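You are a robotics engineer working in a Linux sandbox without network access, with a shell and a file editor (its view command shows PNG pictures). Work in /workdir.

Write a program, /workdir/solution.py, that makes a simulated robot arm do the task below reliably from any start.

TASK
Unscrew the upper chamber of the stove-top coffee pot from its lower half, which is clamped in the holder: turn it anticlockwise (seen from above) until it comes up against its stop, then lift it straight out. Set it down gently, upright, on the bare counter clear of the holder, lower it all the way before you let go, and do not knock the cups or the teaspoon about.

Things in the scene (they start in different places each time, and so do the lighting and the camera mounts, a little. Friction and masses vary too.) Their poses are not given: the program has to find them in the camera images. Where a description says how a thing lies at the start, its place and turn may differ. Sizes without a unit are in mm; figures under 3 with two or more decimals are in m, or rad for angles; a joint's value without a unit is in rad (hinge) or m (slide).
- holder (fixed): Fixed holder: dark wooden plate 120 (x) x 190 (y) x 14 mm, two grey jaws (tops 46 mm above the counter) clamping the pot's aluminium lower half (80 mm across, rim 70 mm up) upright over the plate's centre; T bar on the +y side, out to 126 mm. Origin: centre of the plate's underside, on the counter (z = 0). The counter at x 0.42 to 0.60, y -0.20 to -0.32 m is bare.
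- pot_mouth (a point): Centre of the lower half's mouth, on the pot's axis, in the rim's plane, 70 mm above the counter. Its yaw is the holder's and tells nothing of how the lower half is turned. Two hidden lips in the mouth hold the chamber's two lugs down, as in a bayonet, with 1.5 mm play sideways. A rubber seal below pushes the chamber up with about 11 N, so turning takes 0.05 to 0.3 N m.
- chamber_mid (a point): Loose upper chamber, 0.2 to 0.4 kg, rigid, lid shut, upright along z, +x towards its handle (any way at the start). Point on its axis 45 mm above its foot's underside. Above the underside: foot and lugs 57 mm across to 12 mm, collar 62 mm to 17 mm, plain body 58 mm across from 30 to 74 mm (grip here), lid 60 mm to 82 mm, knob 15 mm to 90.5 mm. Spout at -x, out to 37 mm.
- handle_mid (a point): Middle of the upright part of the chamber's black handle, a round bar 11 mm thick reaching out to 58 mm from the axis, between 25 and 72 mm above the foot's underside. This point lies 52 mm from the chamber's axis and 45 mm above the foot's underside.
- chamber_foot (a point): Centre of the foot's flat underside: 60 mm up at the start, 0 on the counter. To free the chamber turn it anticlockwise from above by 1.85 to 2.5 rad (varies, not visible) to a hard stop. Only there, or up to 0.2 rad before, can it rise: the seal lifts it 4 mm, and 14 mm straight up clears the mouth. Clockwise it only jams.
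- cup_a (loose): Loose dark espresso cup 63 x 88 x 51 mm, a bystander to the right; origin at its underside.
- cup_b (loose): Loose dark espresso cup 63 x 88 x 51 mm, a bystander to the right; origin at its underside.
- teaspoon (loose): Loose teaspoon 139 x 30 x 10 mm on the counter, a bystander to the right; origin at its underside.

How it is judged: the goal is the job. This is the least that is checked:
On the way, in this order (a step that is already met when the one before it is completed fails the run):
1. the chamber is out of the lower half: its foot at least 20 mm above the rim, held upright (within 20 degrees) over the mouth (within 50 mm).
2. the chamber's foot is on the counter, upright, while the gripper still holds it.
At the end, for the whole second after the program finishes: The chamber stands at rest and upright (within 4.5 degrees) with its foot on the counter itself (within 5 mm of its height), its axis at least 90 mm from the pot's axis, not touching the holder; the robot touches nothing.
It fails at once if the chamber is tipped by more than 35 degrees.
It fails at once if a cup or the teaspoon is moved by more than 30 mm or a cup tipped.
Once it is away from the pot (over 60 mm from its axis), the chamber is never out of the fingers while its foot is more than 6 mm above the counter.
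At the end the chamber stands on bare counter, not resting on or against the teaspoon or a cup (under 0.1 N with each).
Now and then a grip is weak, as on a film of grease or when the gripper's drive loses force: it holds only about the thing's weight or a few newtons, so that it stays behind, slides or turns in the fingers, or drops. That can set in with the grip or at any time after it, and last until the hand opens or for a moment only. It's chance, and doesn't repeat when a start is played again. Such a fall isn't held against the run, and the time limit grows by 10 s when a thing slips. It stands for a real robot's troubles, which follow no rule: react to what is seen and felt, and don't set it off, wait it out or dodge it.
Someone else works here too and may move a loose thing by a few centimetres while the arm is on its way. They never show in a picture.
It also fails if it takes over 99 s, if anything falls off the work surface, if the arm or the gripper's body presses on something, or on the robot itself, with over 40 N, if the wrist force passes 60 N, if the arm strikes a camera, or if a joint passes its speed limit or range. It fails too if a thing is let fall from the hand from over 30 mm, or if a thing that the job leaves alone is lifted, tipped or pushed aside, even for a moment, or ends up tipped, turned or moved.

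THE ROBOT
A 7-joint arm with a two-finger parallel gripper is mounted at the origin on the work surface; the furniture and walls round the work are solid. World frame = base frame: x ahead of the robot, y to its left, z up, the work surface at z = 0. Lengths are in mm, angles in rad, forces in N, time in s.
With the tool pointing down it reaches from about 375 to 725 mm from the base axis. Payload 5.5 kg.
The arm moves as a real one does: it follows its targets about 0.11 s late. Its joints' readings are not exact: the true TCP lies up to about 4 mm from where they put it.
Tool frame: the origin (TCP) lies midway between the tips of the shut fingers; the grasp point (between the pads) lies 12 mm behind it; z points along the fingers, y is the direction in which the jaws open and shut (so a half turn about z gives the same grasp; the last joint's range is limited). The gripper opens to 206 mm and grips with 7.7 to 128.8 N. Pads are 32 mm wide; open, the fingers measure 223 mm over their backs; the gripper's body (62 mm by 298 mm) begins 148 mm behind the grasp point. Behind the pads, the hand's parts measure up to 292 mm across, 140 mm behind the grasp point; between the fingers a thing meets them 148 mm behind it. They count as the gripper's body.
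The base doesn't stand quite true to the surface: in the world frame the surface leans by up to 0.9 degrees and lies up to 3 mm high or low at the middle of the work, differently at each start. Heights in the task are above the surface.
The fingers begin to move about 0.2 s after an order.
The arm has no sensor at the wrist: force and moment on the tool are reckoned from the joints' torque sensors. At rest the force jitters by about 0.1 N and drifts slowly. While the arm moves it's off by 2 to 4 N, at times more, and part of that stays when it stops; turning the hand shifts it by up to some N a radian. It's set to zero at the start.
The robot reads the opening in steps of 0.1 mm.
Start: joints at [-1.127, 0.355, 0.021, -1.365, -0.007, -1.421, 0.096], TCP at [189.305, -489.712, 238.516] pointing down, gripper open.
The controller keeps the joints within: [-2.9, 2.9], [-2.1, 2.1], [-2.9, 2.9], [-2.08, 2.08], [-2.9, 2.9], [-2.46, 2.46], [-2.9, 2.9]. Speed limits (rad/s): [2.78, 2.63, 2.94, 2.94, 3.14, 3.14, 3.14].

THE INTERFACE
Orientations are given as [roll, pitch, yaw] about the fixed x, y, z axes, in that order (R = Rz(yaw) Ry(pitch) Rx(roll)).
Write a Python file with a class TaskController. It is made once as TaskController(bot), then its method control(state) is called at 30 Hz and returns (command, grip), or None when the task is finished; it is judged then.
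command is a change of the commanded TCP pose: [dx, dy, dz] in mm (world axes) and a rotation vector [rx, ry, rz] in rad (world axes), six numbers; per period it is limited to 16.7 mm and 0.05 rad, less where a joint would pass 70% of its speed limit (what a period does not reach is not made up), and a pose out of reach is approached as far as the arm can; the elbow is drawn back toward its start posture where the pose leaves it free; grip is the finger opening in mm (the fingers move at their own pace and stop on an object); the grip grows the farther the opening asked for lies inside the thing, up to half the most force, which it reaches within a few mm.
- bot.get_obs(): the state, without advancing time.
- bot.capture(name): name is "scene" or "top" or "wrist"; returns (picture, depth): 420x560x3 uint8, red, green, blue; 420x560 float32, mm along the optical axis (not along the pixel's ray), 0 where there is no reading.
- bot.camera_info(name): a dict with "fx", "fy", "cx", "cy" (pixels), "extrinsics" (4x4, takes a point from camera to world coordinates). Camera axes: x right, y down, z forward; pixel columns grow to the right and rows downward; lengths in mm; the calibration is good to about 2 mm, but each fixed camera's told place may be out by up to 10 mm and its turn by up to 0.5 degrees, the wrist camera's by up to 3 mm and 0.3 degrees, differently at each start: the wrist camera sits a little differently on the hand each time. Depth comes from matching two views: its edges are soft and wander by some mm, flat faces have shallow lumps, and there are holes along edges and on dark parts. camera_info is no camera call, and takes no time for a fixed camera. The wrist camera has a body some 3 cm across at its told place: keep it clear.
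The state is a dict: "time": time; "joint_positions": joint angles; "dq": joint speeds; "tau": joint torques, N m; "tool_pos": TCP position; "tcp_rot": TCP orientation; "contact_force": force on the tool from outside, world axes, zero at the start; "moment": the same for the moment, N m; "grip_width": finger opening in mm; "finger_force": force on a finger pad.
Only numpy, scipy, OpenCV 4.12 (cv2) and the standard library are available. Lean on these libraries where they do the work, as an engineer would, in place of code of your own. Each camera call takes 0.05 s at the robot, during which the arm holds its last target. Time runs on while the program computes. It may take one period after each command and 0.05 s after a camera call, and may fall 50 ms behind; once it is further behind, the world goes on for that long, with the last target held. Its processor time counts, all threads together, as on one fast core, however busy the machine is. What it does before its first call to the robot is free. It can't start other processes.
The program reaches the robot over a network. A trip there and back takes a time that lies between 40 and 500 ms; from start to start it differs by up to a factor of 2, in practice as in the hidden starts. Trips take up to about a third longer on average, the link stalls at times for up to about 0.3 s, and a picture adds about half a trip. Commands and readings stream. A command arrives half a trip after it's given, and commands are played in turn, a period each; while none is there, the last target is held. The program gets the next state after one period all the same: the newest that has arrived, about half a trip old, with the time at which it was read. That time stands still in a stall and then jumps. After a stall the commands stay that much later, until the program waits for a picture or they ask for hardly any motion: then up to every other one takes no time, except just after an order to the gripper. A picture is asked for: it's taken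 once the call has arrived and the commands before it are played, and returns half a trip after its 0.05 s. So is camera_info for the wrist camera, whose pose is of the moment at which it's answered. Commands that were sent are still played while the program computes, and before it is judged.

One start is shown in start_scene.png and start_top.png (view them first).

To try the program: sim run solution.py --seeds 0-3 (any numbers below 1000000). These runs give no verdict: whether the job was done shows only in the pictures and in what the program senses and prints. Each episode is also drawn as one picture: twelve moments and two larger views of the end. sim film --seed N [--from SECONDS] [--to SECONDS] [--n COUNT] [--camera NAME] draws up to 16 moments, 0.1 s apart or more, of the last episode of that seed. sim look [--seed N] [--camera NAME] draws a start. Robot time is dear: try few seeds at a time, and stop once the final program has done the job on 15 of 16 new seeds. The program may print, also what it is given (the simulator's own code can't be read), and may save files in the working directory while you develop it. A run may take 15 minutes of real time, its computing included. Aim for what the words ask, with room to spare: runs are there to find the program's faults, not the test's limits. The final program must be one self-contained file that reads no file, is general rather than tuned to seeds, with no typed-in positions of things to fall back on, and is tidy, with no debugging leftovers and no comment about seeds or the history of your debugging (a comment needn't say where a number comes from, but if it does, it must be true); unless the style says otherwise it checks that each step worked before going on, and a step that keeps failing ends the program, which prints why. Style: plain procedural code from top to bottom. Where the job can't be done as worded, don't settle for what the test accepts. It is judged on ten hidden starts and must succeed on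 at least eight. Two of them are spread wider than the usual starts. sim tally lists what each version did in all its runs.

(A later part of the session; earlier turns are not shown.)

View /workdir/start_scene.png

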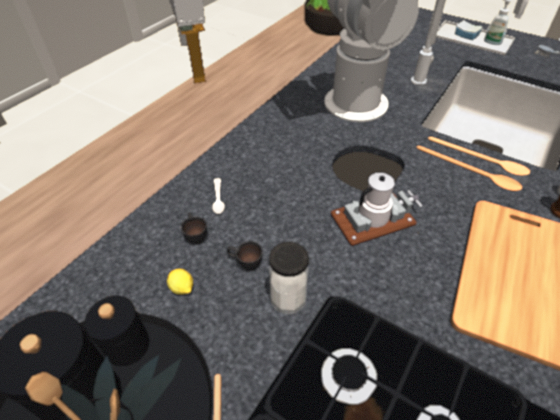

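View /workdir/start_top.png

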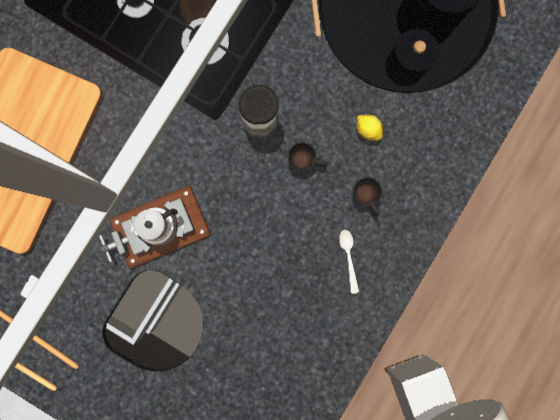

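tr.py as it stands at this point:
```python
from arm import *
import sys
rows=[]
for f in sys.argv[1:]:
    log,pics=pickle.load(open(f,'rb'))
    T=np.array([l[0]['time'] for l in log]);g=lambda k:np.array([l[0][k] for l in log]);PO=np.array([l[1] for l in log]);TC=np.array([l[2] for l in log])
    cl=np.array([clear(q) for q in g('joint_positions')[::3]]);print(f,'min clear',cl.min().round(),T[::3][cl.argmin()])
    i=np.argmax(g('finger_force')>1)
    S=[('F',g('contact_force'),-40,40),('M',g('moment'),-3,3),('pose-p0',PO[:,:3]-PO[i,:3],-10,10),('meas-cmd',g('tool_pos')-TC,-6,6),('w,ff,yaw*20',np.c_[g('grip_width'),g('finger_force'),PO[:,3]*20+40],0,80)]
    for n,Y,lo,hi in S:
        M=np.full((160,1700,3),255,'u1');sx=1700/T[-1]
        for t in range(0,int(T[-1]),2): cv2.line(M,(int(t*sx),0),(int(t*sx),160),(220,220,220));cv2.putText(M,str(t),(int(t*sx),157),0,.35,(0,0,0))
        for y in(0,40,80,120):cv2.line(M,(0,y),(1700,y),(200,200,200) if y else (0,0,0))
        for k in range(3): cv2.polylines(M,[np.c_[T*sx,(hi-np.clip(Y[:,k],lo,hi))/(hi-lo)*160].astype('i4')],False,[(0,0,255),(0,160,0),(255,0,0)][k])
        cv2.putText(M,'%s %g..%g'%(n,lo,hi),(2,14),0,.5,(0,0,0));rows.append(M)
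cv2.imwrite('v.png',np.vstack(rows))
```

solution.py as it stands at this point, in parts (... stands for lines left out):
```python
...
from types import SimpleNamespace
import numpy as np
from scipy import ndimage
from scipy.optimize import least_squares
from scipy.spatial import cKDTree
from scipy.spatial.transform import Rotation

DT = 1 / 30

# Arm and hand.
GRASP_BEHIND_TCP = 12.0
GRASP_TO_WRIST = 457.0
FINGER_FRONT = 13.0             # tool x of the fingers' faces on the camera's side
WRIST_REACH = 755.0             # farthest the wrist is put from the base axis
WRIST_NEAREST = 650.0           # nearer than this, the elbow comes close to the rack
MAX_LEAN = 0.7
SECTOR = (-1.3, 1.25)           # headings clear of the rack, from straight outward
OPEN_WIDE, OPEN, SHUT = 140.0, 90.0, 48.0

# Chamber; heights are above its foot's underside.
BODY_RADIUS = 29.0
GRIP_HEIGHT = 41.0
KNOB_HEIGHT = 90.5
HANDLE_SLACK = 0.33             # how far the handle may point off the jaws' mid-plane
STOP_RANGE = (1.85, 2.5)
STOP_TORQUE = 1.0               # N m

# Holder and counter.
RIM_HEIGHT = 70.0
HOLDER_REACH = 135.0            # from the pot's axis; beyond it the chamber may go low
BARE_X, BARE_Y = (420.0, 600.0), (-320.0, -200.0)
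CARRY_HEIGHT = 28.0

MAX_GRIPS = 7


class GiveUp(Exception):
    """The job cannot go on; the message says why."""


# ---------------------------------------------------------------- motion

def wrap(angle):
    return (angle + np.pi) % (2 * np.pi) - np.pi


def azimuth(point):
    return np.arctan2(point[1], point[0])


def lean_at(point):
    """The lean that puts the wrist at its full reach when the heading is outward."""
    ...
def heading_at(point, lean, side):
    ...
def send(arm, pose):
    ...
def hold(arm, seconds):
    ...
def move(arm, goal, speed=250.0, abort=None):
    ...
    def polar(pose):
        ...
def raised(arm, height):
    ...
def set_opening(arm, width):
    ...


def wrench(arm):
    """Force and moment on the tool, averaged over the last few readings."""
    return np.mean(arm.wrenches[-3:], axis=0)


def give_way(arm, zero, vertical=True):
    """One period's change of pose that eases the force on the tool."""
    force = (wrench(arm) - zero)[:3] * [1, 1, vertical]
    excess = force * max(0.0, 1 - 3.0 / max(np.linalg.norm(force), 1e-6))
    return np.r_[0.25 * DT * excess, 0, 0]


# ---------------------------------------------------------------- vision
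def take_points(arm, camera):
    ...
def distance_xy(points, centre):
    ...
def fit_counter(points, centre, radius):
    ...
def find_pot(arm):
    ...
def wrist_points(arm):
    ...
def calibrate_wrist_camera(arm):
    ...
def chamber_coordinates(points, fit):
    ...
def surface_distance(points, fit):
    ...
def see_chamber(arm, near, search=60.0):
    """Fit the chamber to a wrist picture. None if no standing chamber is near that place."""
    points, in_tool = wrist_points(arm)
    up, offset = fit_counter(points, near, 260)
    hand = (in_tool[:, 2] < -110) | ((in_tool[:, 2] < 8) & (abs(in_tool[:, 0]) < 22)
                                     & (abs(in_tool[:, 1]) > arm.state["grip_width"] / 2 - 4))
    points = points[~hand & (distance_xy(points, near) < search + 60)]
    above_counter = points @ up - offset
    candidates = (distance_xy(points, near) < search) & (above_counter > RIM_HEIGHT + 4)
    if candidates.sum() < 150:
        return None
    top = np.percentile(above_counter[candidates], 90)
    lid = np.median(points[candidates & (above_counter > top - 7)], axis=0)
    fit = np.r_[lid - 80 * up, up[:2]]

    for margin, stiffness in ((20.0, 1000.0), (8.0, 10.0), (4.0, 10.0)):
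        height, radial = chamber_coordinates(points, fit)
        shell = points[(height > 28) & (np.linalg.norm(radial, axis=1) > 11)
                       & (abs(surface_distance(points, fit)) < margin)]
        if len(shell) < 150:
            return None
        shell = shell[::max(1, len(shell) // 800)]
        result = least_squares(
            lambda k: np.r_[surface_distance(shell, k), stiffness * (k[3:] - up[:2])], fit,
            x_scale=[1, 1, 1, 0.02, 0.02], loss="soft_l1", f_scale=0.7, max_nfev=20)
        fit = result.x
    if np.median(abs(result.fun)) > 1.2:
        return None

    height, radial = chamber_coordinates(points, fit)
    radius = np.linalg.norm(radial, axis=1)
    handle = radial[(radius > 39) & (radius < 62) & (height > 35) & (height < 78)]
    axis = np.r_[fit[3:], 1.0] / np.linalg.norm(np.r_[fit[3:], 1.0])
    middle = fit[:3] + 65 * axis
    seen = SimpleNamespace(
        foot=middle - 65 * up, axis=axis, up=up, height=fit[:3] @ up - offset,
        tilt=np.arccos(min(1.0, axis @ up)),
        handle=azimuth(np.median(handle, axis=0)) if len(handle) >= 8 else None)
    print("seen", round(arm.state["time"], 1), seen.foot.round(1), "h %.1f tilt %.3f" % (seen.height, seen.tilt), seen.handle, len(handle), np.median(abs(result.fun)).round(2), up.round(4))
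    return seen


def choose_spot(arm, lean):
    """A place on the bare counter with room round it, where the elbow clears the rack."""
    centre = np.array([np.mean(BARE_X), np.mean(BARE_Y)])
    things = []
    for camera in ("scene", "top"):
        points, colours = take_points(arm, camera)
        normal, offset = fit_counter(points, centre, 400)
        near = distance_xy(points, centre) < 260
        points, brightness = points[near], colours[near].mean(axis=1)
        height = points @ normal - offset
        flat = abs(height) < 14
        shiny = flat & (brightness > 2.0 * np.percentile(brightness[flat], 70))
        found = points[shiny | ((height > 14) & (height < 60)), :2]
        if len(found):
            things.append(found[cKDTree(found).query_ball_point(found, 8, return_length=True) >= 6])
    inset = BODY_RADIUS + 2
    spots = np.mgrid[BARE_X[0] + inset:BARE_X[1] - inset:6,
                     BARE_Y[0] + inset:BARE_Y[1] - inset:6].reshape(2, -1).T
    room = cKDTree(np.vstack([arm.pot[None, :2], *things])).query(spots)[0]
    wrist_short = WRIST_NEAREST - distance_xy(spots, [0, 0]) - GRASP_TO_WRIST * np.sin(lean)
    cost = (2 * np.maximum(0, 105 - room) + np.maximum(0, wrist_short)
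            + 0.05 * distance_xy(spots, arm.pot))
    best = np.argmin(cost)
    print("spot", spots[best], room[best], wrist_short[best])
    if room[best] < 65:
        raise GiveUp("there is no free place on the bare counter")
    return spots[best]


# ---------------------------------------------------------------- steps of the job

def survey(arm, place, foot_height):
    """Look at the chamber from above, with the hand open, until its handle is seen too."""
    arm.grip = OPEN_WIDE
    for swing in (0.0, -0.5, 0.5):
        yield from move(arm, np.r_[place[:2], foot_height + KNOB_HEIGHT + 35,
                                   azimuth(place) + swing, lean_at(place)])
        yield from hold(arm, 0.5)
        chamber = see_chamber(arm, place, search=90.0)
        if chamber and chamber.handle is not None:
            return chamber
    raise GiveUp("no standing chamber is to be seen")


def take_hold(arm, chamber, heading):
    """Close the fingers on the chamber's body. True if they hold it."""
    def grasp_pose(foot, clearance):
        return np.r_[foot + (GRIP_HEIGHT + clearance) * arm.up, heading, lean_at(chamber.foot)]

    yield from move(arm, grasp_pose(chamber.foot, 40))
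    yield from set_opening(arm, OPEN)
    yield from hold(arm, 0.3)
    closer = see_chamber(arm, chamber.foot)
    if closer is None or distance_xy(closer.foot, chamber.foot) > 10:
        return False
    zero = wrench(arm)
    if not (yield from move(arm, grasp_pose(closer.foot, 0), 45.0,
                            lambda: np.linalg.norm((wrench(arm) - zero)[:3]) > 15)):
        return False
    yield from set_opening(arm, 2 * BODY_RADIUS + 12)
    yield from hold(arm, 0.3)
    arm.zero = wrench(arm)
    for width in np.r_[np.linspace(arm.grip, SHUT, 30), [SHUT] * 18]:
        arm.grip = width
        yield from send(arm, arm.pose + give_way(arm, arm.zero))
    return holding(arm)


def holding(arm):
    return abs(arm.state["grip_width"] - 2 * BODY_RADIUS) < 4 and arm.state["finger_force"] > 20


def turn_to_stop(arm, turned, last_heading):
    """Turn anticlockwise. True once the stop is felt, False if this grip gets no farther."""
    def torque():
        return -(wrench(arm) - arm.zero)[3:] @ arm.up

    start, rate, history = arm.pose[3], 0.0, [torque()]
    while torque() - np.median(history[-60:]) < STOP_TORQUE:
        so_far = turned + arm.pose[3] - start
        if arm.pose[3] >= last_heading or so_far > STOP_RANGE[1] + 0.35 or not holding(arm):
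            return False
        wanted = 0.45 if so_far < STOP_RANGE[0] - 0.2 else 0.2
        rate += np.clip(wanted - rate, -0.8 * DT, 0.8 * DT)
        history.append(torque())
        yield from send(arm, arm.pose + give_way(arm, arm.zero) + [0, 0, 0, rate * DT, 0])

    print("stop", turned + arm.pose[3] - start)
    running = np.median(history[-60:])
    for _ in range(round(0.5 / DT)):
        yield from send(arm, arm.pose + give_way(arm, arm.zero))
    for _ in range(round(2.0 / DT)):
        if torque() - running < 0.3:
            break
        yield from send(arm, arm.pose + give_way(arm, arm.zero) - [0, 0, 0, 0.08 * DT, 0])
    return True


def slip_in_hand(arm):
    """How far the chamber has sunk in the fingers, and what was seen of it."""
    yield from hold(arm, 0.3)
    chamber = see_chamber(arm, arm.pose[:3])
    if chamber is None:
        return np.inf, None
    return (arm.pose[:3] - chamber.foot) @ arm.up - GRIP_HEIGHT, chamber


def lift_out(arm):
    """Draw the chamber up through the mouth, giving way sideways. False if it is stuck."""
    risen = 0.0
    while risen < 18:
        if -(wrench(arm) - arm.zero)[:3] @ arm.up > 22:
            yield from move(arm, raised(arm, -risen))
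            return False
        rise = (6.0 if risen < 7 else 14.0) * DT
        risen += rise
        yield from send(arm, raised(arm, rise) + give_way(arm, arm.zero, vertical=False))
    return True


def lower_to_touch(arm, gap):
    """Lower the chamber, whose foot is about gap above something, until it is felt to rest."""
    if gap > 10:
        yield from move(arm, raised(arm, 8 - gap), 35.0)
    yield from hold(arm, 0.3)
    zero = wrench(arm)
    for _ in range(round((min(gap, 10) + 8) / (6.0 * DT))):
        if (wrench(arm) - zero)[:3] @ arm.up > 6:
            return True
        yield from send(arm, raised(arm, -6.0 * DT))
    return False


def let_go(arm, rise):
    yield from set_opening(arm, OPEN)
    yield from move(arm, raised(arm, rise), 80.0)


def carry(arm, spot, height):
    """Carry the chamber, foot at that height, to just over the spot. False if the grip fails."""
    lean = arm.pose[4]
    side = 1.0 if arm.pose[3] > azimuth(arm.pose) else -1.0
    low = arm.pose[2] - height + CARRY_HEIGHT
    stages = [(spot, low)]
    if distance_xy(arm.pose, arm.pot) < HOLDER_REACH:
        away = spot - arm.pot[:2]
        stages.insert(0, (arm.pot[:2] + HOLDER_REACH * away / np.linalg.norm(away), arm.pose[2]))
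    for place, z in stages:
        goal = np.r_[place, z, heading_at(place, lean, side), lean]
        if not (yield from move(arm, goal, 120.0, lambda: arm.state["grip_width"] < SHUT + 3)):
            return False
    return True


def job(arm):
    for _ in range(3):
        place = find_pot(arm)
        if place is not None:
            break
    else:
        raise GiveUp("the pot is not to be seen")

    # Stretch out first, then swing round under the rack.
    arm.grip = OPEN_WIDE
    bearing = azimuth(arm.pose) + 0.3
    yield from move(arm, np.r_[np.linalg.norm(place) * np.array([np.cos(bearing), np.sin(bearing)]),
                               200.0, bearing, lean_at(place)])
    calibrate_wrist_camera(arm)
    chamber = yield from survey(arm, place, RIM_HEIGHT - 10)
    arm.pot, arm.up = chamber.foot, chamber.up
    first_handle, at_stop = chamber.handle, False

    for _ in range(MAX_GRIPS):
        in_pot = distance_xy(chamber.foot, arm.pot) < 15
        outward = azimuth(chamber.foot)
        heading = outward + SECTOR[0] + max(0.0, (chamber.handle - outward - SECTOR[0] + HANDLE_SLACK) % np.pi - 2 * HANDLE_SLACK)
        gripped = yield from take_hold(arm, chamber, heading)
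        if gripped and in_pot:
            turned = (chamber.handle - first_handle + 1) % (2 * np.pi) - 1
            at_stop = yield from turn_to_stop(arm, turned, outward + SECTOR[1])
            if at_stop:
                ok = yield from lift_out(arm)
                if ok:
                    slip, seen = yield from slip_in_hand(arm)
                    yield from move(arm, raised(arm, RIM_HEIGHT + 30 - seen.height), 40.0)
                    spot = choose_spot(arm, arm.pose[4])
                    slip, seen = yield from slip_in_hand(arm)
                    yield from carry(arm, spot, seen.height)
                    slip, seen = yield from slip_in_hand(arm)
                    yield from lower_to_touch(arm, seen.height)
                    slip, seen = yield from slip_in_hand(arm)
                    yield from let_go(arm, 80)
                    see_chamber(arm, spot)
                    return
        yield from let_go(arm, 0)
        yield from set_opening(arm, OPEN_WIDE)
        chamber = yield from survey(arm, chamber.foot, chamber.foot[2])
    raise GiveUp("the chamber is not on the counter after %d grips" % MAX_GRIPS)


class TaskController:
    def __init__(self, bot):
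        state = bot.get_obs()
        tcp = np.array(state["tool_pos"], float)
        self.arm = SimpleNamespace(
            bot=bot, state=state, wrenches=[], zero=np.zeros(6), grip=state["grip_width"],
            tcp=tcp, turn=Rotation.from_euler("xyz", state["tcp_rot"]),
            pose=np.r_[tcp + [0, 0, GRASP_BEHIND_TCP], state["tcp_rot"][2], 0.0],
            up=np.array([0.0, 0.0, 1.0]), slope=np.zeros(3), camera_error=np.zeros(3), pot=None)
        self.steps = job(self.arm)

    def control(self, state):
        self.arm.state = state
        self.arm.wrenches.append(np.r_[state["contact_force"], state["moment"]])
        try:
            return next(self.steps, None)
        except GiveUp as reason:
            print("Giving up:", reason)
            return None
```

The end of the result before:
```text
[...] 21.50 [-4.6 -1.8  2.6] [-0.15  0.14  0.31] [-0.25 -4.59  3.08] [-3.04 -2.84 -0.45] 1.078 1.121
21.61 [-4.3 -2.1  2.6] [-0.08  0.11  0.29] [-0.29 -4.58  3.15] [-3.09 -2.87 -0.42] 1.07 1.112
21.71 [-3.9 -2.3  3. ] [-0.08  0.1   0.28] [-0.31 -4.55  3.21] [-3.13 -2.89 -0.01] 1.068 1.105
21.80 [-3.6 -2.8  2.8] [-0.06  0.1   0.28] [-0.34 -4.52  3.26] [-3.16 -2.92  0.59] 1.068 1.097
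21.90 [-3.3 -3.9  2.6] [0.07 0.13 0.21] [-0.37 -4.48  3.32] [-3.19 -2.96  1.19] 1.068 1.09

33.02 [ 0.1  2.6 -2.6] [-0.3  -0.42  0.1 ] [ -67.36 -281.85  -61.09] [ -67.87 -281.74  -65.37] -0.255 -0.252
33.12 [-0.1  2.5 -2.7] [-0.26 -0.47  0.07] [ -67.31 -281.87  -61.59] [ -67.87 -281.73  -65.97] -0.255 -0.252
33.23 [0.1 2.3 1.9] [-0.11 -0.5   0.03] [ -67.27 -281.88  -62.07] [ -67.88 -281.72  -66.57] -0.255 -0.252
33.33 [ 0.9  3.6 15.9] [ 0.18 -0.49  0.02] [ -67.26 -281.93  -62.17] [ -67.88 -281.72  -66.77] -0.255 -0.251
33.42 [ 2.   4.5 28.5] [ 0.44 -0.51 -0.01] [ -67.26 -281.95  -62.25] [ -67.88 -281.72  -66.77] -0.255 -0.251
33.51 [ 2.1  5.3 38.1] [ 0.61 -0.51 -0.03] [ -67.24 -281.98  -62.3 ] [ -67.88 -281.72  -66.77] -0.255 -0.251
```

```bash
cd /workdir; cat > ed.py <<'E'
s=open('solution.py').read()
def rep(a,b):
    global s
    assert s.count(a)==1,a
    s=s.replace(a,b)
rep("FINGER_FRONT = 13.0 ","FINGER_FRONT = 16.0 ")
rep("GRASP_TO_WRIST = 457.0\n","GRASP_TO_WRIST = 457.0\nGRASP_TO_SENSOR = 0.3           # m; the moment is reported about a point this far back\n")
rep("OPEN_WIDE, OPEN, SHUT = 140.0, 90.0, 48.0","OPEN_WIDE, OPEN, AJAR, SHUT = 140.0, 90.0, 68.0, 48.0")
rep("STOP_TORQUE = 1.0               # N m\n","STOP_TORQUE = 0.9               # N m above the running torque\nSEAL_LIFT = 4.0\n")
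rep("RIM_HEIGHT = 70.0\n","SEAT_HEIGHT = 60.0\nRIM_HEIGHT = 70.0\n")
rep("CARRY_HEIGHT = 28.0\n\nMAX_GRIPS = 7\n","CLEAR_HEIGHT = 100.0            # of the foot, over the holder\nCARRY_HEIGHT = 28.0             # of the foot, over the counter\n\nMAX_TRIES = 5\n")
rep("""    \"\"\"Force and moment on the tool, averaged over the last few readings.\"\"\"
    return np.mean(arm.wrenches[-3:], axis=0)
""","""    \"\"\"Force on the tool and moment about the grasp point, over the last few readings.\"\"\"
    force, moment = np.split(np.mean(arm.wrenches[-3:], axis=0), 2)
    return np.r_[force, moment - np.cross(arm.turn.apply([0, 0, GRASP_TO_SENSOR]), force)]
""")
rep("0.25 * DT * excess","0.2 * DT * excess")
rep("(height > 35) & (height < 78)","(height > 55) & (height < 78)")
rep("105 - room","115 - room")
a=s.index("def survey(");b=s.index("class TaskController")
s=s[:a]+'''def survey(arm, place, foot_height):
    """Look at the chamber from above, with the hand open, until its handle is seen too."""
    yield from set_opening(arm, OPEN_WIDE)
    for swing in (0.0, -0.5, 0.5):
        yield from move(arm, np.r_[place[:2], foot_height + KNOB_HEIGHT + 35,
                                   azimuth(place) + swing, lean_at(place)])
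        yield from hold(arm, 0.4)
        chamber = see_chamber(arm, place, search=90.0)
        if chamber and chamber.handle is not None:
            return chamber
    raise GiveUp("no standing chamber is to be seen")


def in_pot(arm, chamber):
    return distance_xy(chamber.foot, arm.seated.foot) < 15


def unlocked(arm, chamber):
    """The seal lifts the chamber once its lugs are out from under the lips."""
    return chamber.height > arm.seated.height + SEAL_LIFT / 2


def holding(arm):
    return abs(arm.state["grip_width"] - 2 * BODY_RADIUS) < 4


def close_fingers(arm):
    """Close gently, letting the hand centre itself on the body. True if it is held firmly."""
    yield from set_opening(arm, AJAR)
    yield from hold(arm, 0.2)
    arm.zero = wrench(arm)
    for width in np.r_[np.linspace(2 * BODY_RADIUS + 5, 2 * BODY_RADIUS - 4, 24), [SHUT] * 18]:
        arm.grip = width
        yield from send(arm, arm.pose + give_way(arm))
    return holding(arm) and arm.state["finger_force"] > 20


def take_hold(arm, chamber, heading):
    """Come down round the chamber, after a second look, and grip it. True if it is held."""
    def grasp_pose(foot, clearance):
        return np.r_[foot + (GRIP_HEIGHT + clearance) * arm.up, heading, lean_at(chamber.foot)]

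    yield from move(arm, grasp_pose(chamber.foot, 40))
    yield from set_opening(arm, OPEN)
    closer = see_chamber(arm, chamber.foot)
    if closer is None or distance_xy(closer.foot, chamber.foot) > 10:
        return False
    if closer.handle is not None and abs(handle_offset(closer, heading)) > HANDLE_SLACK + 0.2:
        return False
    arm.zero = wrench(arm)
    if not (yield from move(arm, grasp_pose(closer.foot, 0), 45.0,
                            abort=lambda: np.linalg.norm(load(arm)[:3]) > 15)):
        return False
    return (yield from close_fingers(arm))


def turn_to_stop(arm, turned):
    """Turn anticlockwise. True once the stop is felt, False if this grip gets no farther."""
    start, last = arm.pose[3], azimuth(arm.pose) + SECTOR[1]
    rate, torques = 0.0, []
    while holding(arm):
        torques.append(-load(arm)[3:] @ arm.up)
        so_far = turned + arm.pose[3] - start
        if torques[-1] - np.median(torques[-60:]) > STOP_TORQUE:
            print("Stop felt after %.2f rad." % so_far)
            return True
        if arm.pose[3] >= last or so_far > STOP_RANGE[1] + 0.3:
            break
        wanted = 0.3 if so_far < STOP_RANGE[0] - 0.2 else 0.15
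        wanted = min(wanted, 0.04 + last - arm.pose[3])
        if np.linalg.norm(load(arm)[:3]) > 20:
            wanted = min(wanted, 0.08)
        rate += np.clip(wanted - rate, -0.3 * DT, 0.15 * DT)
        yield from send(arm, arm.pose + give_way(arm) + [0, 0, 0, rate * DT, 0])
    return False


def unscrew(arm, chamber):
    """Turn the chamber to its stop, in as many grips as it takes. Returns it as last seen.

    The fingers end ajar round it, which takes the strain off the stop and lets the seal
    show that the chamber is free.
    """
    for _ in range(MAX_TRIES):
        first = azimuth(chamber.foot) + SECTOR[0]
        ahead = (chamber.handle - first + HANDLE_SLACK) % np.pi - 2 * HANDLE_SLACK
        turned = (chamber.handle - arm.seated.handle + 1) % (2 * np.pi) - 1
        at_stop = ((yield from take_hold(arm, chamber, first + max(0.0, ahead)))
                   and (yield from turn_to_stop(arm, turned)))
        yield from set_opening(arm, AJAR)
        if at_stop:
            yield from hold(arm, 0.3)
            seen = see_chamber(arm, chamber.foot)
            if seen and unlocked(arm, seen):
                return seen
        chamber = yield from survey(arm, chamber.foot, chamber.foot[2])
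    raise GiveUp("the chamber is not free after %d grips" % MAX_TRIES)


def lift_out(arm):
    """Draw the chamber up through the mouth, giving way sideways. False if it is stuck."""
    risen = 0.0
    while risen < 13:
        if -load(arm)[:3] @ arm.up > 18:
            return False
        rise = min(3.0 + risen, 8.0) * DT
        risen += rise
        yield from send(arm, raised(arm, rise) + give_way(arm, vertical=False))
    return True


def look_in_hand(arm):
    """The chamber as seen between the fingers, or None if it is not there."""
    yield from hold(arm, 0.3)
    chamber = see_chamber(arm, arm.pose[:3])
    return chamber if holding(arm) else None


def lower_to_touch(arm, gap, extra=6.0):
    """Lower the foot, gap to gap + extra above its support, until it is felt to rest."""
    if gap > 4:
        yield from move(arm, raised(arm, 4 - gap), 25.0)
    yield from hold(arm, 0.4)
    arm.zero = wrench(arm)
    for _ in range(round((min(gap, 4) + extra) / (2.0 * DT))):
        if load(arm)[:3] @ arm.up > 5:
            break
        yield from send(arm, raised(arm, -2.0 * DT))
    for _ in range(round(0.4 / DT)):
        yield from send(arm, arm.pose + 0.5 * give_way(arm))


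def carry(arm, spot, foot_height):
    """Carry the chamber to just over the spot, low once past the holder. False if it drops."""
    pot, lean = arm.seated.foot[:2], arm.pose[4]
    side = 1.0 if arm.pose[3] > azimuth(arm.pose) else -1.0
    stages = [(spot, arm.pose[2] - foot_height + CARRY_HEIGHT)]
    if distance_xy(arm.pose, pot) < HOLDER_REACH:
        stages.insert(0, (pot + HOLDER_REACH * (spot - pot) / np.linalg.norm(spot - pot), arm.pose[2]))
    for place, z in stages:
        goal = np.r_[place, z, heading_at(place, lean, side), lean]
        if not (yield from move(arm, goal, 120.0, abort=lambda: not holding(arm))):
            return False
    return True


def transfer(arm, chamber, spot):
    """Lift the gripped chamber and stand it on the spot. True if it got there in the fingers."""
    grip_height = (arm.pose[:3] - chamber.foot) @ arm.up
    by_holder = distance_xy(chamber.foot, arm.seated.foot) < HOLDER_REACH
    top = raised(arm, max(5.0, (CLEAR_HEIGHT if by_holder else CARRY_HEIGHT) - chamber.height))
    if in_pot(arm, chamber) and not (yield from lift_out(arm)):
        print("The chamber is stuck in the mouth.")
        return False
    yield from move(arm, np.r_[arm.pose[:2], top[2:]], 40.0)

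    held = yield from look_in_hand(arm)
    if held is None:
        print("The chamber did not come along.")
        return False
    if (arm.pose[:3] - held.foot) @ arm.up - grip_height > 5:
        print("The chamber slides in the fingers: putting it back for a fresh grip.")
        support = max(chamber.height, RIM_HEIGHT) if in_pot(arm, chamber) else chamber.height
        if held.height > chamber.height + 2:
            yield from lower_to_touch(arm, held.height - support, support - chamber.height + 3)
        return False

    held = (yield from carry(arm, spot, held.height)) and (yield from look_in_hand(arm))
    if not held:
        print("The chamber dropped on the way.")
        return False
    tipped = (held.axis - held.up) @ [np.cos(arm.pose[3]), np.sin(arm.pose[3]), 0]
    if abs(tipped) > 0.05:
        yield from move(arm, arm.pose - [0, 0, 0, 0, np.clip(tipped, -0.15, 0.15)])
    for _ in range(3):
        yield from lower_to_touch(arm, held.height - BODY_RADIUS * np.sin(held.tilt))
        held = yield from look_in_hand(arm)
        if held is None:
            return False
        if held.height - BODY_RADIUS * np.sin(held.tilt) < 2.5:
            return standing(held)
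    raise GiveUp("the chamber does not reach the counter")


def standing(chamber):
    return abs(chamber.height) < 3.5 and chamber.tilt < 0.06


def job(arm):
    place = find_pot(arm)
    if place is None:
        place = find_pot(arm)
    if place is None:
        raise GiveUp("the pot is not to be seen")

    # Stretch out first, then swing round under the rack.
    arm.grip = OPEN_WIDE
    bearing = azimuth(arm.pose) + 0.3
    outward = np.array([np.cos(bearing), np.sin(bearing)])
    yield from move(arm, np.r_[np.linalg.norm(place) * outward, 200.0, bearing, lean_at(place)])
    calibrate_wrist_camera(arm)
    chamber = arm.seated = yield from survey(arm, place, SEAT_HEIGHT)
    arm.up = chamber.up

    for attempt in range(MAX_TRIES):
        fingers_round = False
        if attempt == 0 or (in_pot(arm, chamber) and not unlocked(arm, chamber)):
            chamber = yield from unscrew(arm, chamber)
            fingers_round = (chamber.handle is None
                             or abs(handle_offset(chamber, arm.pose[3])) < HANDLE_SLACK + 0.12)
            if not fingers_round:
                chamber = yield from survey(arm, chamber.foot, chamber.foot[2])

        spot = choose_spot(arm, lean_at(chamber.foot))
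        if fingers_round:
            gripped = yield from close_fingers(arm)
        else:
            offset = handle_offset(chamber, azimuth(chamber.foot))
            swing = offset - np.clip(offset, -HANDLE_SLACK, HANDLE_SLACK)
            gripped = yield from take_hold(arm, chamber, azimuth(chamber.foot) + swing)
        placed = gripped and (yield from transfer(arm, chamber, spot))

        place = np.array(arm.state["tool_pos"]) - arm.turn.apply([0, 0, GRASP_BEHIND_TCP])
        over_holder = distance_xy(place, arm.seated.foot) < HOLDER_REACH
        floor = arm.seated.foot[2] - (0.0 if over_holder else SEAT_HEIGHT)
        yield from set_opening(arm, OPEN)
        yield from move(arm, raised(arm, max(0.0, floor + (85 if over_holder else 120) - arm.pose[2])), 80.0)
        if placed:
            chamber = see_chamber(arm, spot)
            if chamber and standing(chamber):
                print("The chamber stands on the counter.")
                return
        chamber = yield from survey(arm, place, floor)
    raise GiveUp("the chamber is not on the counter after %d tries" % MAX_TRIES)


'''+s[b:]
rep('''def give_way(arm, zero, vertical=True):
    """One period's change of pose that eases the force on the tool."""
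    force = (wrench(arm) - zero)[:3] * [1, 1, vertical]''','''def load(arm):
    """The wrench since it was last zeroed."""
    return wrench(arm) - arm.zero


def give_way(arm, vertical=True):
    """One period's change of pose that eases the force on the tool."""
    force = load(arm)[:3] * [1, 1, vertical]''')
rep('''def wrap(angle):
    return (angle + np.pi) % (2 * np.pi) - np.pi


''','')
rep('''def choose_spot(''','''def handle_offset(chamber, heading):
    """Angle of the handle off the jaws' mid-plane, were the hand at that heading."""
    return (chamber.handle - heading + np.pi / 2) % np.pi - np.pi / 2


def choose_spot(''')
rep("arm.pot[None, :2]","arm.seated.foot[None, :2]")
rep("distance_xy(spots, arm.pot)","distance_xy(spots, arm.seated.foot)")
rep("pot=None","seated=None")
open('solution.py','w').write(s)
E
python3 ed.py; cat solution.py tail.py > dev.py; sim run dev.py --seeds 2-5
```

```text
seed 2: ran (43.73 s, 0.57 s of it while the program computed)
  peaks (forces smoothed over 0.04 s; joint_speed as a share of its limit): {'wrist_N': 37.02, 'joint_speed': 0.57}
  printed:
    camera 12.368380348225688 0.3266856738968187 140.941140488477
    seen 4.2 [616.5  46.1  59. ] h 60.6 tilt 0.005 2.2645647992307003 102 0.52 [ 8.000e-04 -1.190e-02  9.999e-01]
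    seen 7.4 [616.2  45.1  59.5] h 60.9 tilt 0.027 2.382619874324459 60 0.45 [ 0.0058 -0.0144  0.9999]
    Stop felt after 2.40 rad.
    seen 23.9 [614.5  42.2  63.7] h 65.4 tilt 0.013 None 0 0.48 [-9.000e-04 -1.060e-02  9.999e-01]
    spot [ 529. -235.] 120.41926490370717 -67.87915135795811
    seen 29.4 [614.8  43.2  98.9] h 101.5 tilt 0.015 None 0 0.46 [ 2.000e-04 -1.260e-02  9.999e-01]
    seen 33.7 [ 527.8 -233.2   22.6] h 26.6 tilt 0.019 None 0 0.44 [ 0.0032 -0.0129  0.9999]
    seen 39.8 [ 528.5 -233.7   -3.4] h 0.9 tilt 0.018 None 0 0.45 [ 0.0017 -0.0128  0.9999]
    seen 41.9 [ 527.9 -233.7   -1.9] h 0.7 tilt 0.007 3.0290805293908547 52 0.46 [ 0.003  -0.0132  0.9999]
    The chamber stands on the counter.
    /workdir/logs/12794_1917.pkl
seed 3: ran (50.9 s, 0.72 s of it while the program computed)
  peaks (forces smoothed over 0.04 s; joint_speed as a share of its limit): {'wrist_N': 33.23, 'joint_speed': 0.52}
  printed:
    camera 14.985159463493986 -0.5685127893237762 140.13628830415547
    seen 4.0 [564.8  49.   59.6] h 59.7 tilt 0.013 -2.956692657210684 13 0.56 [-0.009  -0.0112  0.9999]
    seen 5.6 [564.4  46.2  59.7] h 59.8 tilt 0.022 -2.923687823660133 37 0.51 [-0.0091 -0.0104  0.9999]
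    seen 20.3 [564.7  44.4  60.8] h 59.8 tilt 0.006 -1.4086431187989532 179 0.46 [-0.0087 -0.0094  0.9999]
    seen 23.5 [564.6  45.2  59.7] h 59.8 tilt 0.003 -1.4470896256923649 354 0.47 [-0.0116 -0.0121  0.9999]
    Stop felt after 2.22 rad.
    seen 32.9 [562.7  47.2  63.4] h 63.6 tilt 0.012 -0.8150772016731073 444 0.37 [-0.008  -0.0117  0.9999]
    spot [ 565. -235.] 116.5223489873535 -152.19948840544066
    seen 38.3 [563.5  45.3 100.4] h 100.5 tilt 0.019 -0.7823924182789969 584 0.39 [-0.0094 -0.0108  0.9999]
    seen 41.5 [ 564.2 -229.8   24.8] h 27.2 tilt 0.020 -1.5158579219960941 653 0.45 [-0.013  -0.0128  0.9998]
    seen 47.1 [ 564.9 -231.2   -1.4] h 0.2 tilt 0.015 -1.5187357586166887 672 0.4 [-0.014  -0.013   0.9998]
    seen 49.0 [ 564.5 -231.2    0.7] h 0.1 tilt 0.021 -1.5222812675629378 324 0.5 [-0.0137 -0.013   0.9998]
    The chamber stands on the counter.
    /workdir/logs/12802_1743.pkl
seed 4: ran (50.68 s, 0.78 s of it while the program computed)
  peaks (forces smoothed over 0.04 s; joint_speed as a share of its limit): {'wrist_N': 33.87, 'joint_speed': 0.47}
  printed:
    camera 15.258559282480752 -0.3062091314390969 139.86359693811676
    seen 3.8 [557.6 -31.7  59.9] h 60.0 tilt 0.010 2.7910591799549356 26 0.48 [ 0.013  -0.0042  0.9999]
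    seen 6.0 [556.1 -32.9  60. ] h 60.1 tilt 0.026 2.89910692262904 30 0.45 [ 0.0155 -0.0044  0.9999]
    seen 22.7 [557.6 -32.3  62. ] h 61.1 tilt 0.040 -1.4816348184993215 198 0.42 [ 0.0153 -0.0024  0.9999]
    seen 25.9 [558.9 -30.8  61. ] h 61.0 tilt 0.035 -1.5458390869365037 512 0.43 [ 0.0117 -0.0053  0.9999]
    Stop felt after 2.38 rad.
    seen 33.1 [557.1 -34.8  64.3] h 64.1 tilt 0.018 -1.2697942133992504 677 0.43 [ 0.0142 -0.0058  0.9999]
    spot [ 499. -235.] 115.32842760145297 -98.36361528345242
    seen 38.7 [558.1 -33.6 100.7] h 100.5 tilt 0.006 -1.262850764921173 643 0.4 [ 0.0133 -0.005   0.9999]
    seen 41.5 [ 500.3 -238.6   26.9] h 26.0 tilt 0.007 -1.1440287530950393 625 0.39 [ 0.0119 -0.0063  0.9999]
    seen 46.7 [ 500.8 -237.7    1. ] h 0.1 tilt 0.008 -1.1384455333932708 686 0.41 [ 0.0118 -0.0055  0.9999]
    seen 48.8 [ 500.3 -237.8    3.1] h -0.1 tilt 0.008 -1.1590117384957566 311 0.46 [ 0.0127 -0.0067  0.9999]
    The chamber stands on the counter.
    /workdir/logs/13057_1590.pkl
seed 5: ran (50.03 s, 0.68 s of it while the program computed)
  peaks (forces smoothed over 0.04 s; joint_speed as a share of its limit): {'wrist_N': 37.85, 'joint_speed': 0.51}
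  printed:
    camera 16.657324197341932 -0.03127664526911644 140.44320664795197
    seen 4.2 [668.9 -42.2  59.2] h 60.2 tilt 0.014 2.4694074136182067 80 0.51 [ 0.003  -0.0164  0.9999]
    seen 6.6 [667.9 -43.3  58.7] h 60.1 tilt 0.015 2.5551248899073955 80 0.45 [ 0.0047 -0.0157  0.9999]
    seen 24.9 [668.7 -44.2  64.4] h 64.1 tilt 0.008 -1.5027794254970344 172 0.47 [ 0.0036 -0.0161  0.9999]
    seen 27.8 [667.6 -44.   62.7] h 64.1 tilt 0.013 -1.517082074588677 331 0.44 [ 0.0041 -0.0176  0.9998]
    Stop felt after 2.45 rad.
    seen 33.1 [667.1 -44.   62.7] h 64.2 tilt 0.012 -1.444836468824768 483 0.43 [ 0.0043 -0.0168  0.9998]
    spot [ 529. -235.] 116.64612573111044 -15.329643630882629
    seen 38.2 [667.8 -45.1  99.6] h 101.1 tilt 0.008 -1.4492927648997638 524 0.4 [ 0.0045 -0.0162  0.9999]
    seen 41.4 [ 526.7 -236.5   24.9] h 29.2 tilt 0.018 -0.6328674324524084 534 0.44 [ 0.0047 -0.0164  0.9999]
    seen 46.4 [ 528.6 -234.4   -3.7] h 0.4 tilt 0.002 -0.6444033853899204 519 0.4 [ 0.004  -0.0179  0.9998]
    seen 48.3 [ 528.4 -234.9   -1.8] h 0.3 tilt 0.027 -0.630783715567706 254 0.46 [ 0.005  -0.018   0.9998]
    The chamber stands on the counter.
    /workdir/logs/12965_1664.pkl
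seed 2 drawn, picture: /workdir/pics/film_16_2.png
seed 3 drawn, picture: /workdir/pics/film_16_3.png
seed 4 drawn, picture: /workdir/pics/film_16_4.png
seed 5 drawn, picture: /workdir/pics/film_16_5.png
4 run
```

```bash
cd /workdir; sed -i "s/('M',g('moment'),-3,3)/('Mg',g('moment')-np.cross(Rot.from_euler('xyz',g('tcp_rot')).apply([0,0,.3]),g('contact_force')),-2,2)/; s/,('meas-cmd',g('tool_pos')-TC,-6,6)//; s/,('pose-p0',PO\[:,:3\]-PO\[i,:3\],-10,10)//; s/160/120/g; s/157/117/; s/(0,40,80,120)/(0,30,60,90)/" tr.py; python3 tr.py logs/12794_1917.pkl logs/12802_1743.pkl logs/13057_1590.pkl logs/12965_1664.pkl
```

View /workdir/v.png

```text
logs/12794_1917.pkl min clear 43.0 8.3833
logs/12802_1743.pkl min clear 36.0 27.7417
logs/13057_1590.pkl min clear 39.0 30.2833
logs/12965_1664.pkl min clear 42.0 40.2
```

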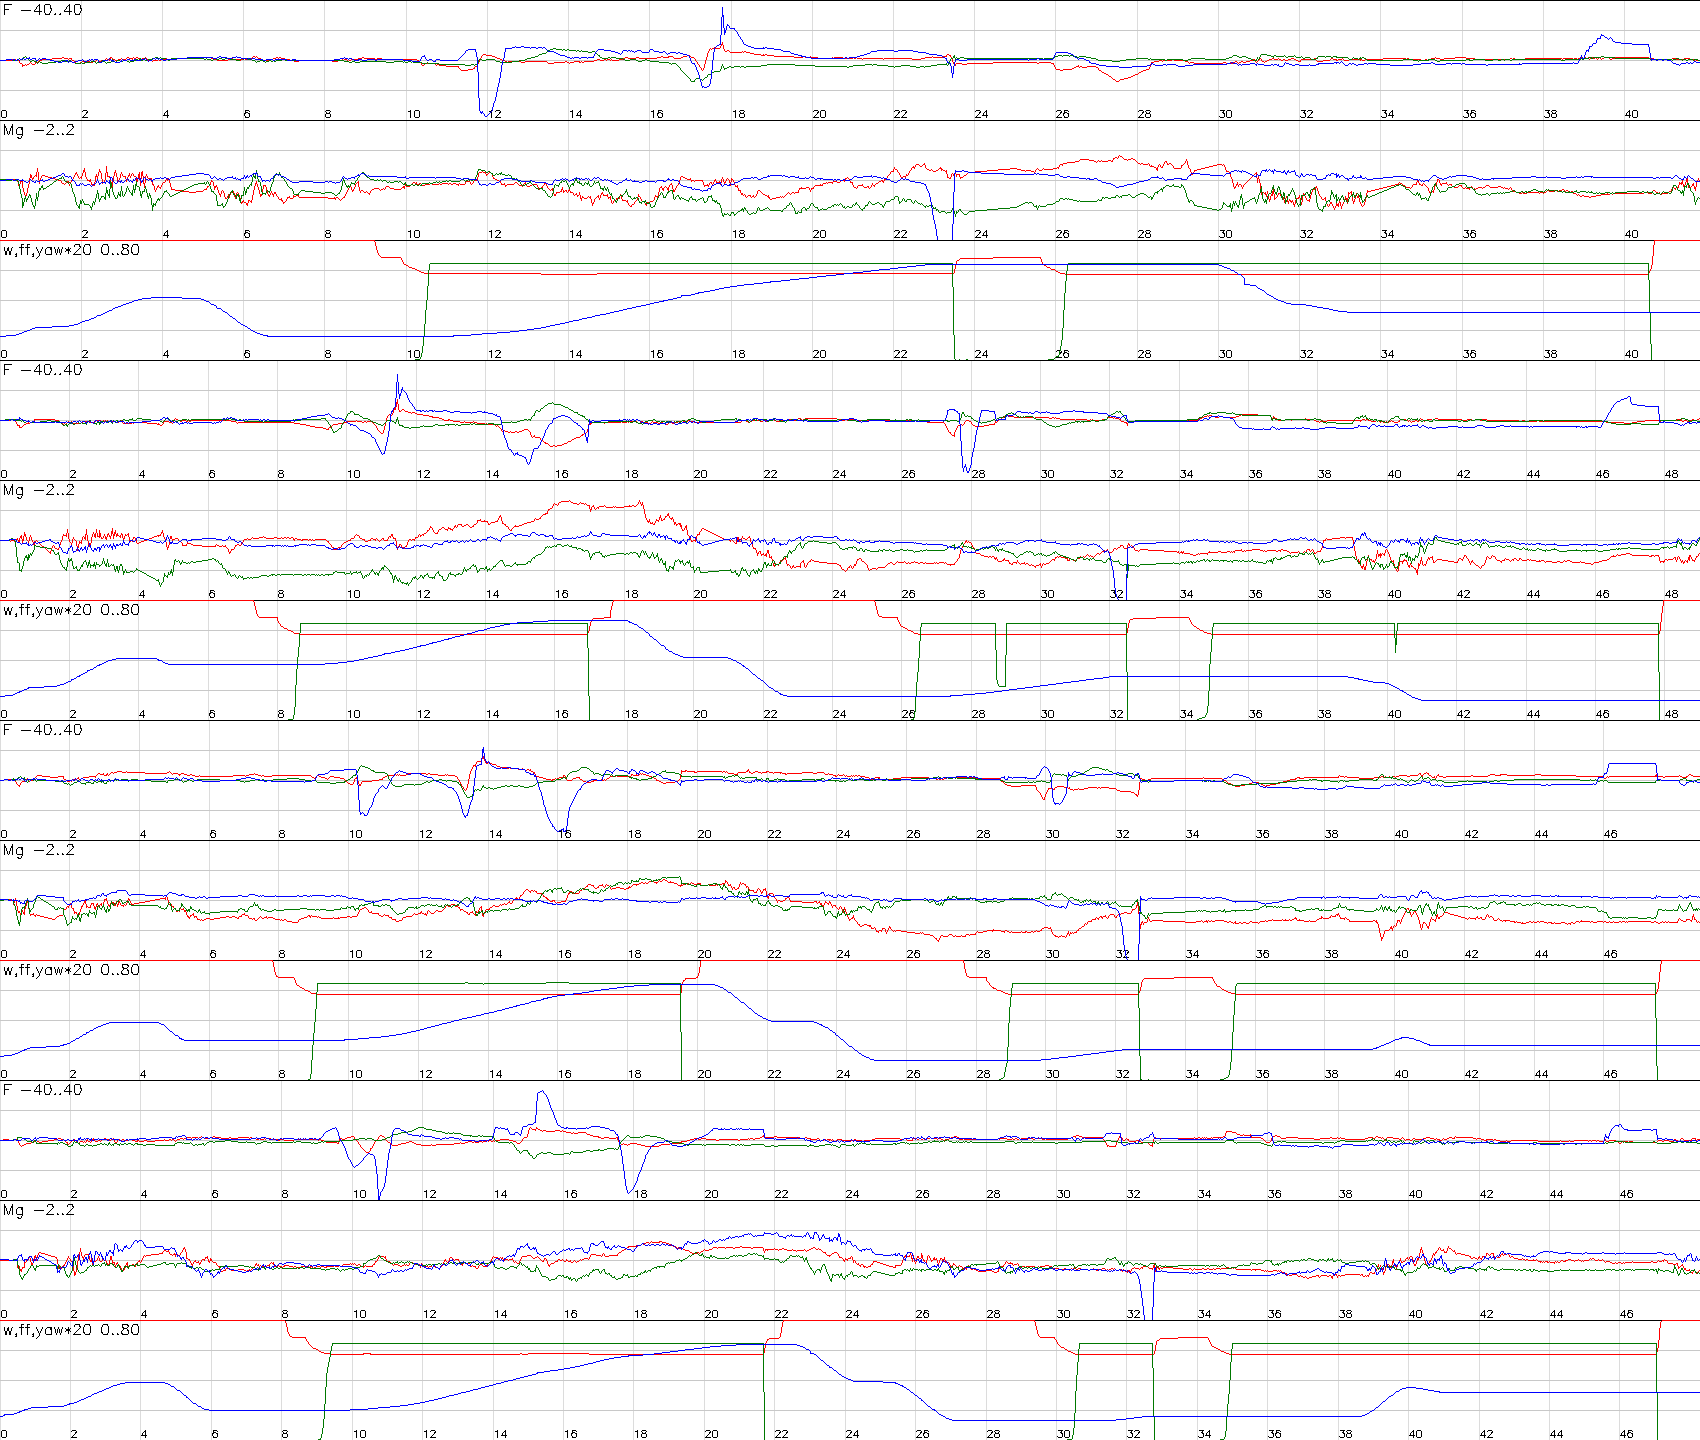

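```bash
cd /workdir; cat > ed.py <<'E'
s=open('solution.py').read()
def rep(a,b):
    global s
    assert s.count(a)==1,a
    s=s.replace(a,b)
rep("""    start, last = arm.pose[3], azimuth(arm.pose) + SECTOR[1]
""","""    # Riding on the seal, off the lips, leaves some play for the arm's tracking errors.
    yield from move(arm, raised(arm, -1.2))
    arm.zero[:3] += SEAL_PRESS * arm.up
    start, last = arm.pose[3], azimuth(arm.pose) + SECTOR[1]
""")
rep("SEAL_LIFT = 4.0\n","SEAL_LIFT = 4.0\nSEAL_PRESS = 7.0\n")
open('solution.py','w').write(s)
E
python3 ed.py; cat solution.py tail.py > dev.py; sim run dev.py --seeds 5-8 | tee o.txt | grep -v ' seen '; python3 tr.py $(grep -o 'logs/.*pkl' o.txt)
```

View /workdir/v.png

```text
seed 5: ran (50.48 s, 0.75 s of it while the program computed)
  peaks (forces smoothed over 0.04 s; joint_speed as a share of its limit): {'wrist_N': 40.87, 'joint_speed': 0.51}
  printed:
    camera 16.657324197341932 -0.03127664526911644 140.44320664795197
    Stop felt after 2.45 rad.
    spot [ 511. -253.] 116.23672641756035 -6.542754998140012
    The chamber stands on the counter.
    /workdir/logs/12965_1664.pkl
seed 6: ran (58.2 s, 0.84 s of it while the program computed)
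  peaks (forces smoothed over 0.04 s; joint_speed as a share of its limit): {'wrist_N': 16.29, 'joint_speed': 0.33}
  printed:
    camera 14.567404800748417 0.34701181197270614 140.42492329131443
    Stop felt after 2.04 rad.
    spot [ 511. -235.] 115.2679278510512 -156.90159938825428
    spot [ 511. -235.] 117.09900476419716 -158.51520649983152
    The chamber stands on the counter.
    /workdir/logs/13150_1572.pkl
seed 7: ran (50.7 s, 0.78 s of it while the program computed)
  peaks (forces smoothed over 0.04 s; joint_speed as a share of its limit): {'wrist_N': 32.09, 'joint_speed': 0.57}
  printed:
    camera 19.78915766032961 -2.7022708611076993 141.51740767703023
    Stop felt after 2.33 rad.
    spot [ 559. -235.] 115.31459750114053 -116.19742909198715
    The chamber stands on the counter.
    /workdir/logs/12668_1860.pkl
seed 8: ran (53.79 s, 0.72 s of it while the program computed)
  peaks (forces smoothed over 0.04 s; joint_speed as a share of its limit): {'wrist_N': 34.02, 'joint_speed': 0.49}
  printed:
    camera 14.444089969630312 -1.538801621194871 138.92722840244897
    Stop felt after 2.36 rad.
    spot [ 559. -235.] 125.38546933621043 -151.3530124773248
    The chamber stands on the counter.
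    /workdir/logs/12792_1634.pkl
seed 5 drawn, picture: /workdir/pics/film_20_5.png
seed 6 drawn, picture: /workdir/pics/film_20_6.png
seed 7 drawn, picture: /workdir/pics/film_20_7.png
seed 8 drawn, picture: /workdir/pics/film_20_8.png
4 run
logs/12965_1664.pkl min clear 42.0 40.7833
logs/13150_1572.pkl min clear 36.0 26.3417
logs/12668_1860.pkl min clear 34.0 18.0333
logs/12792_1634.pkl min clear 37.0 27.2083
```

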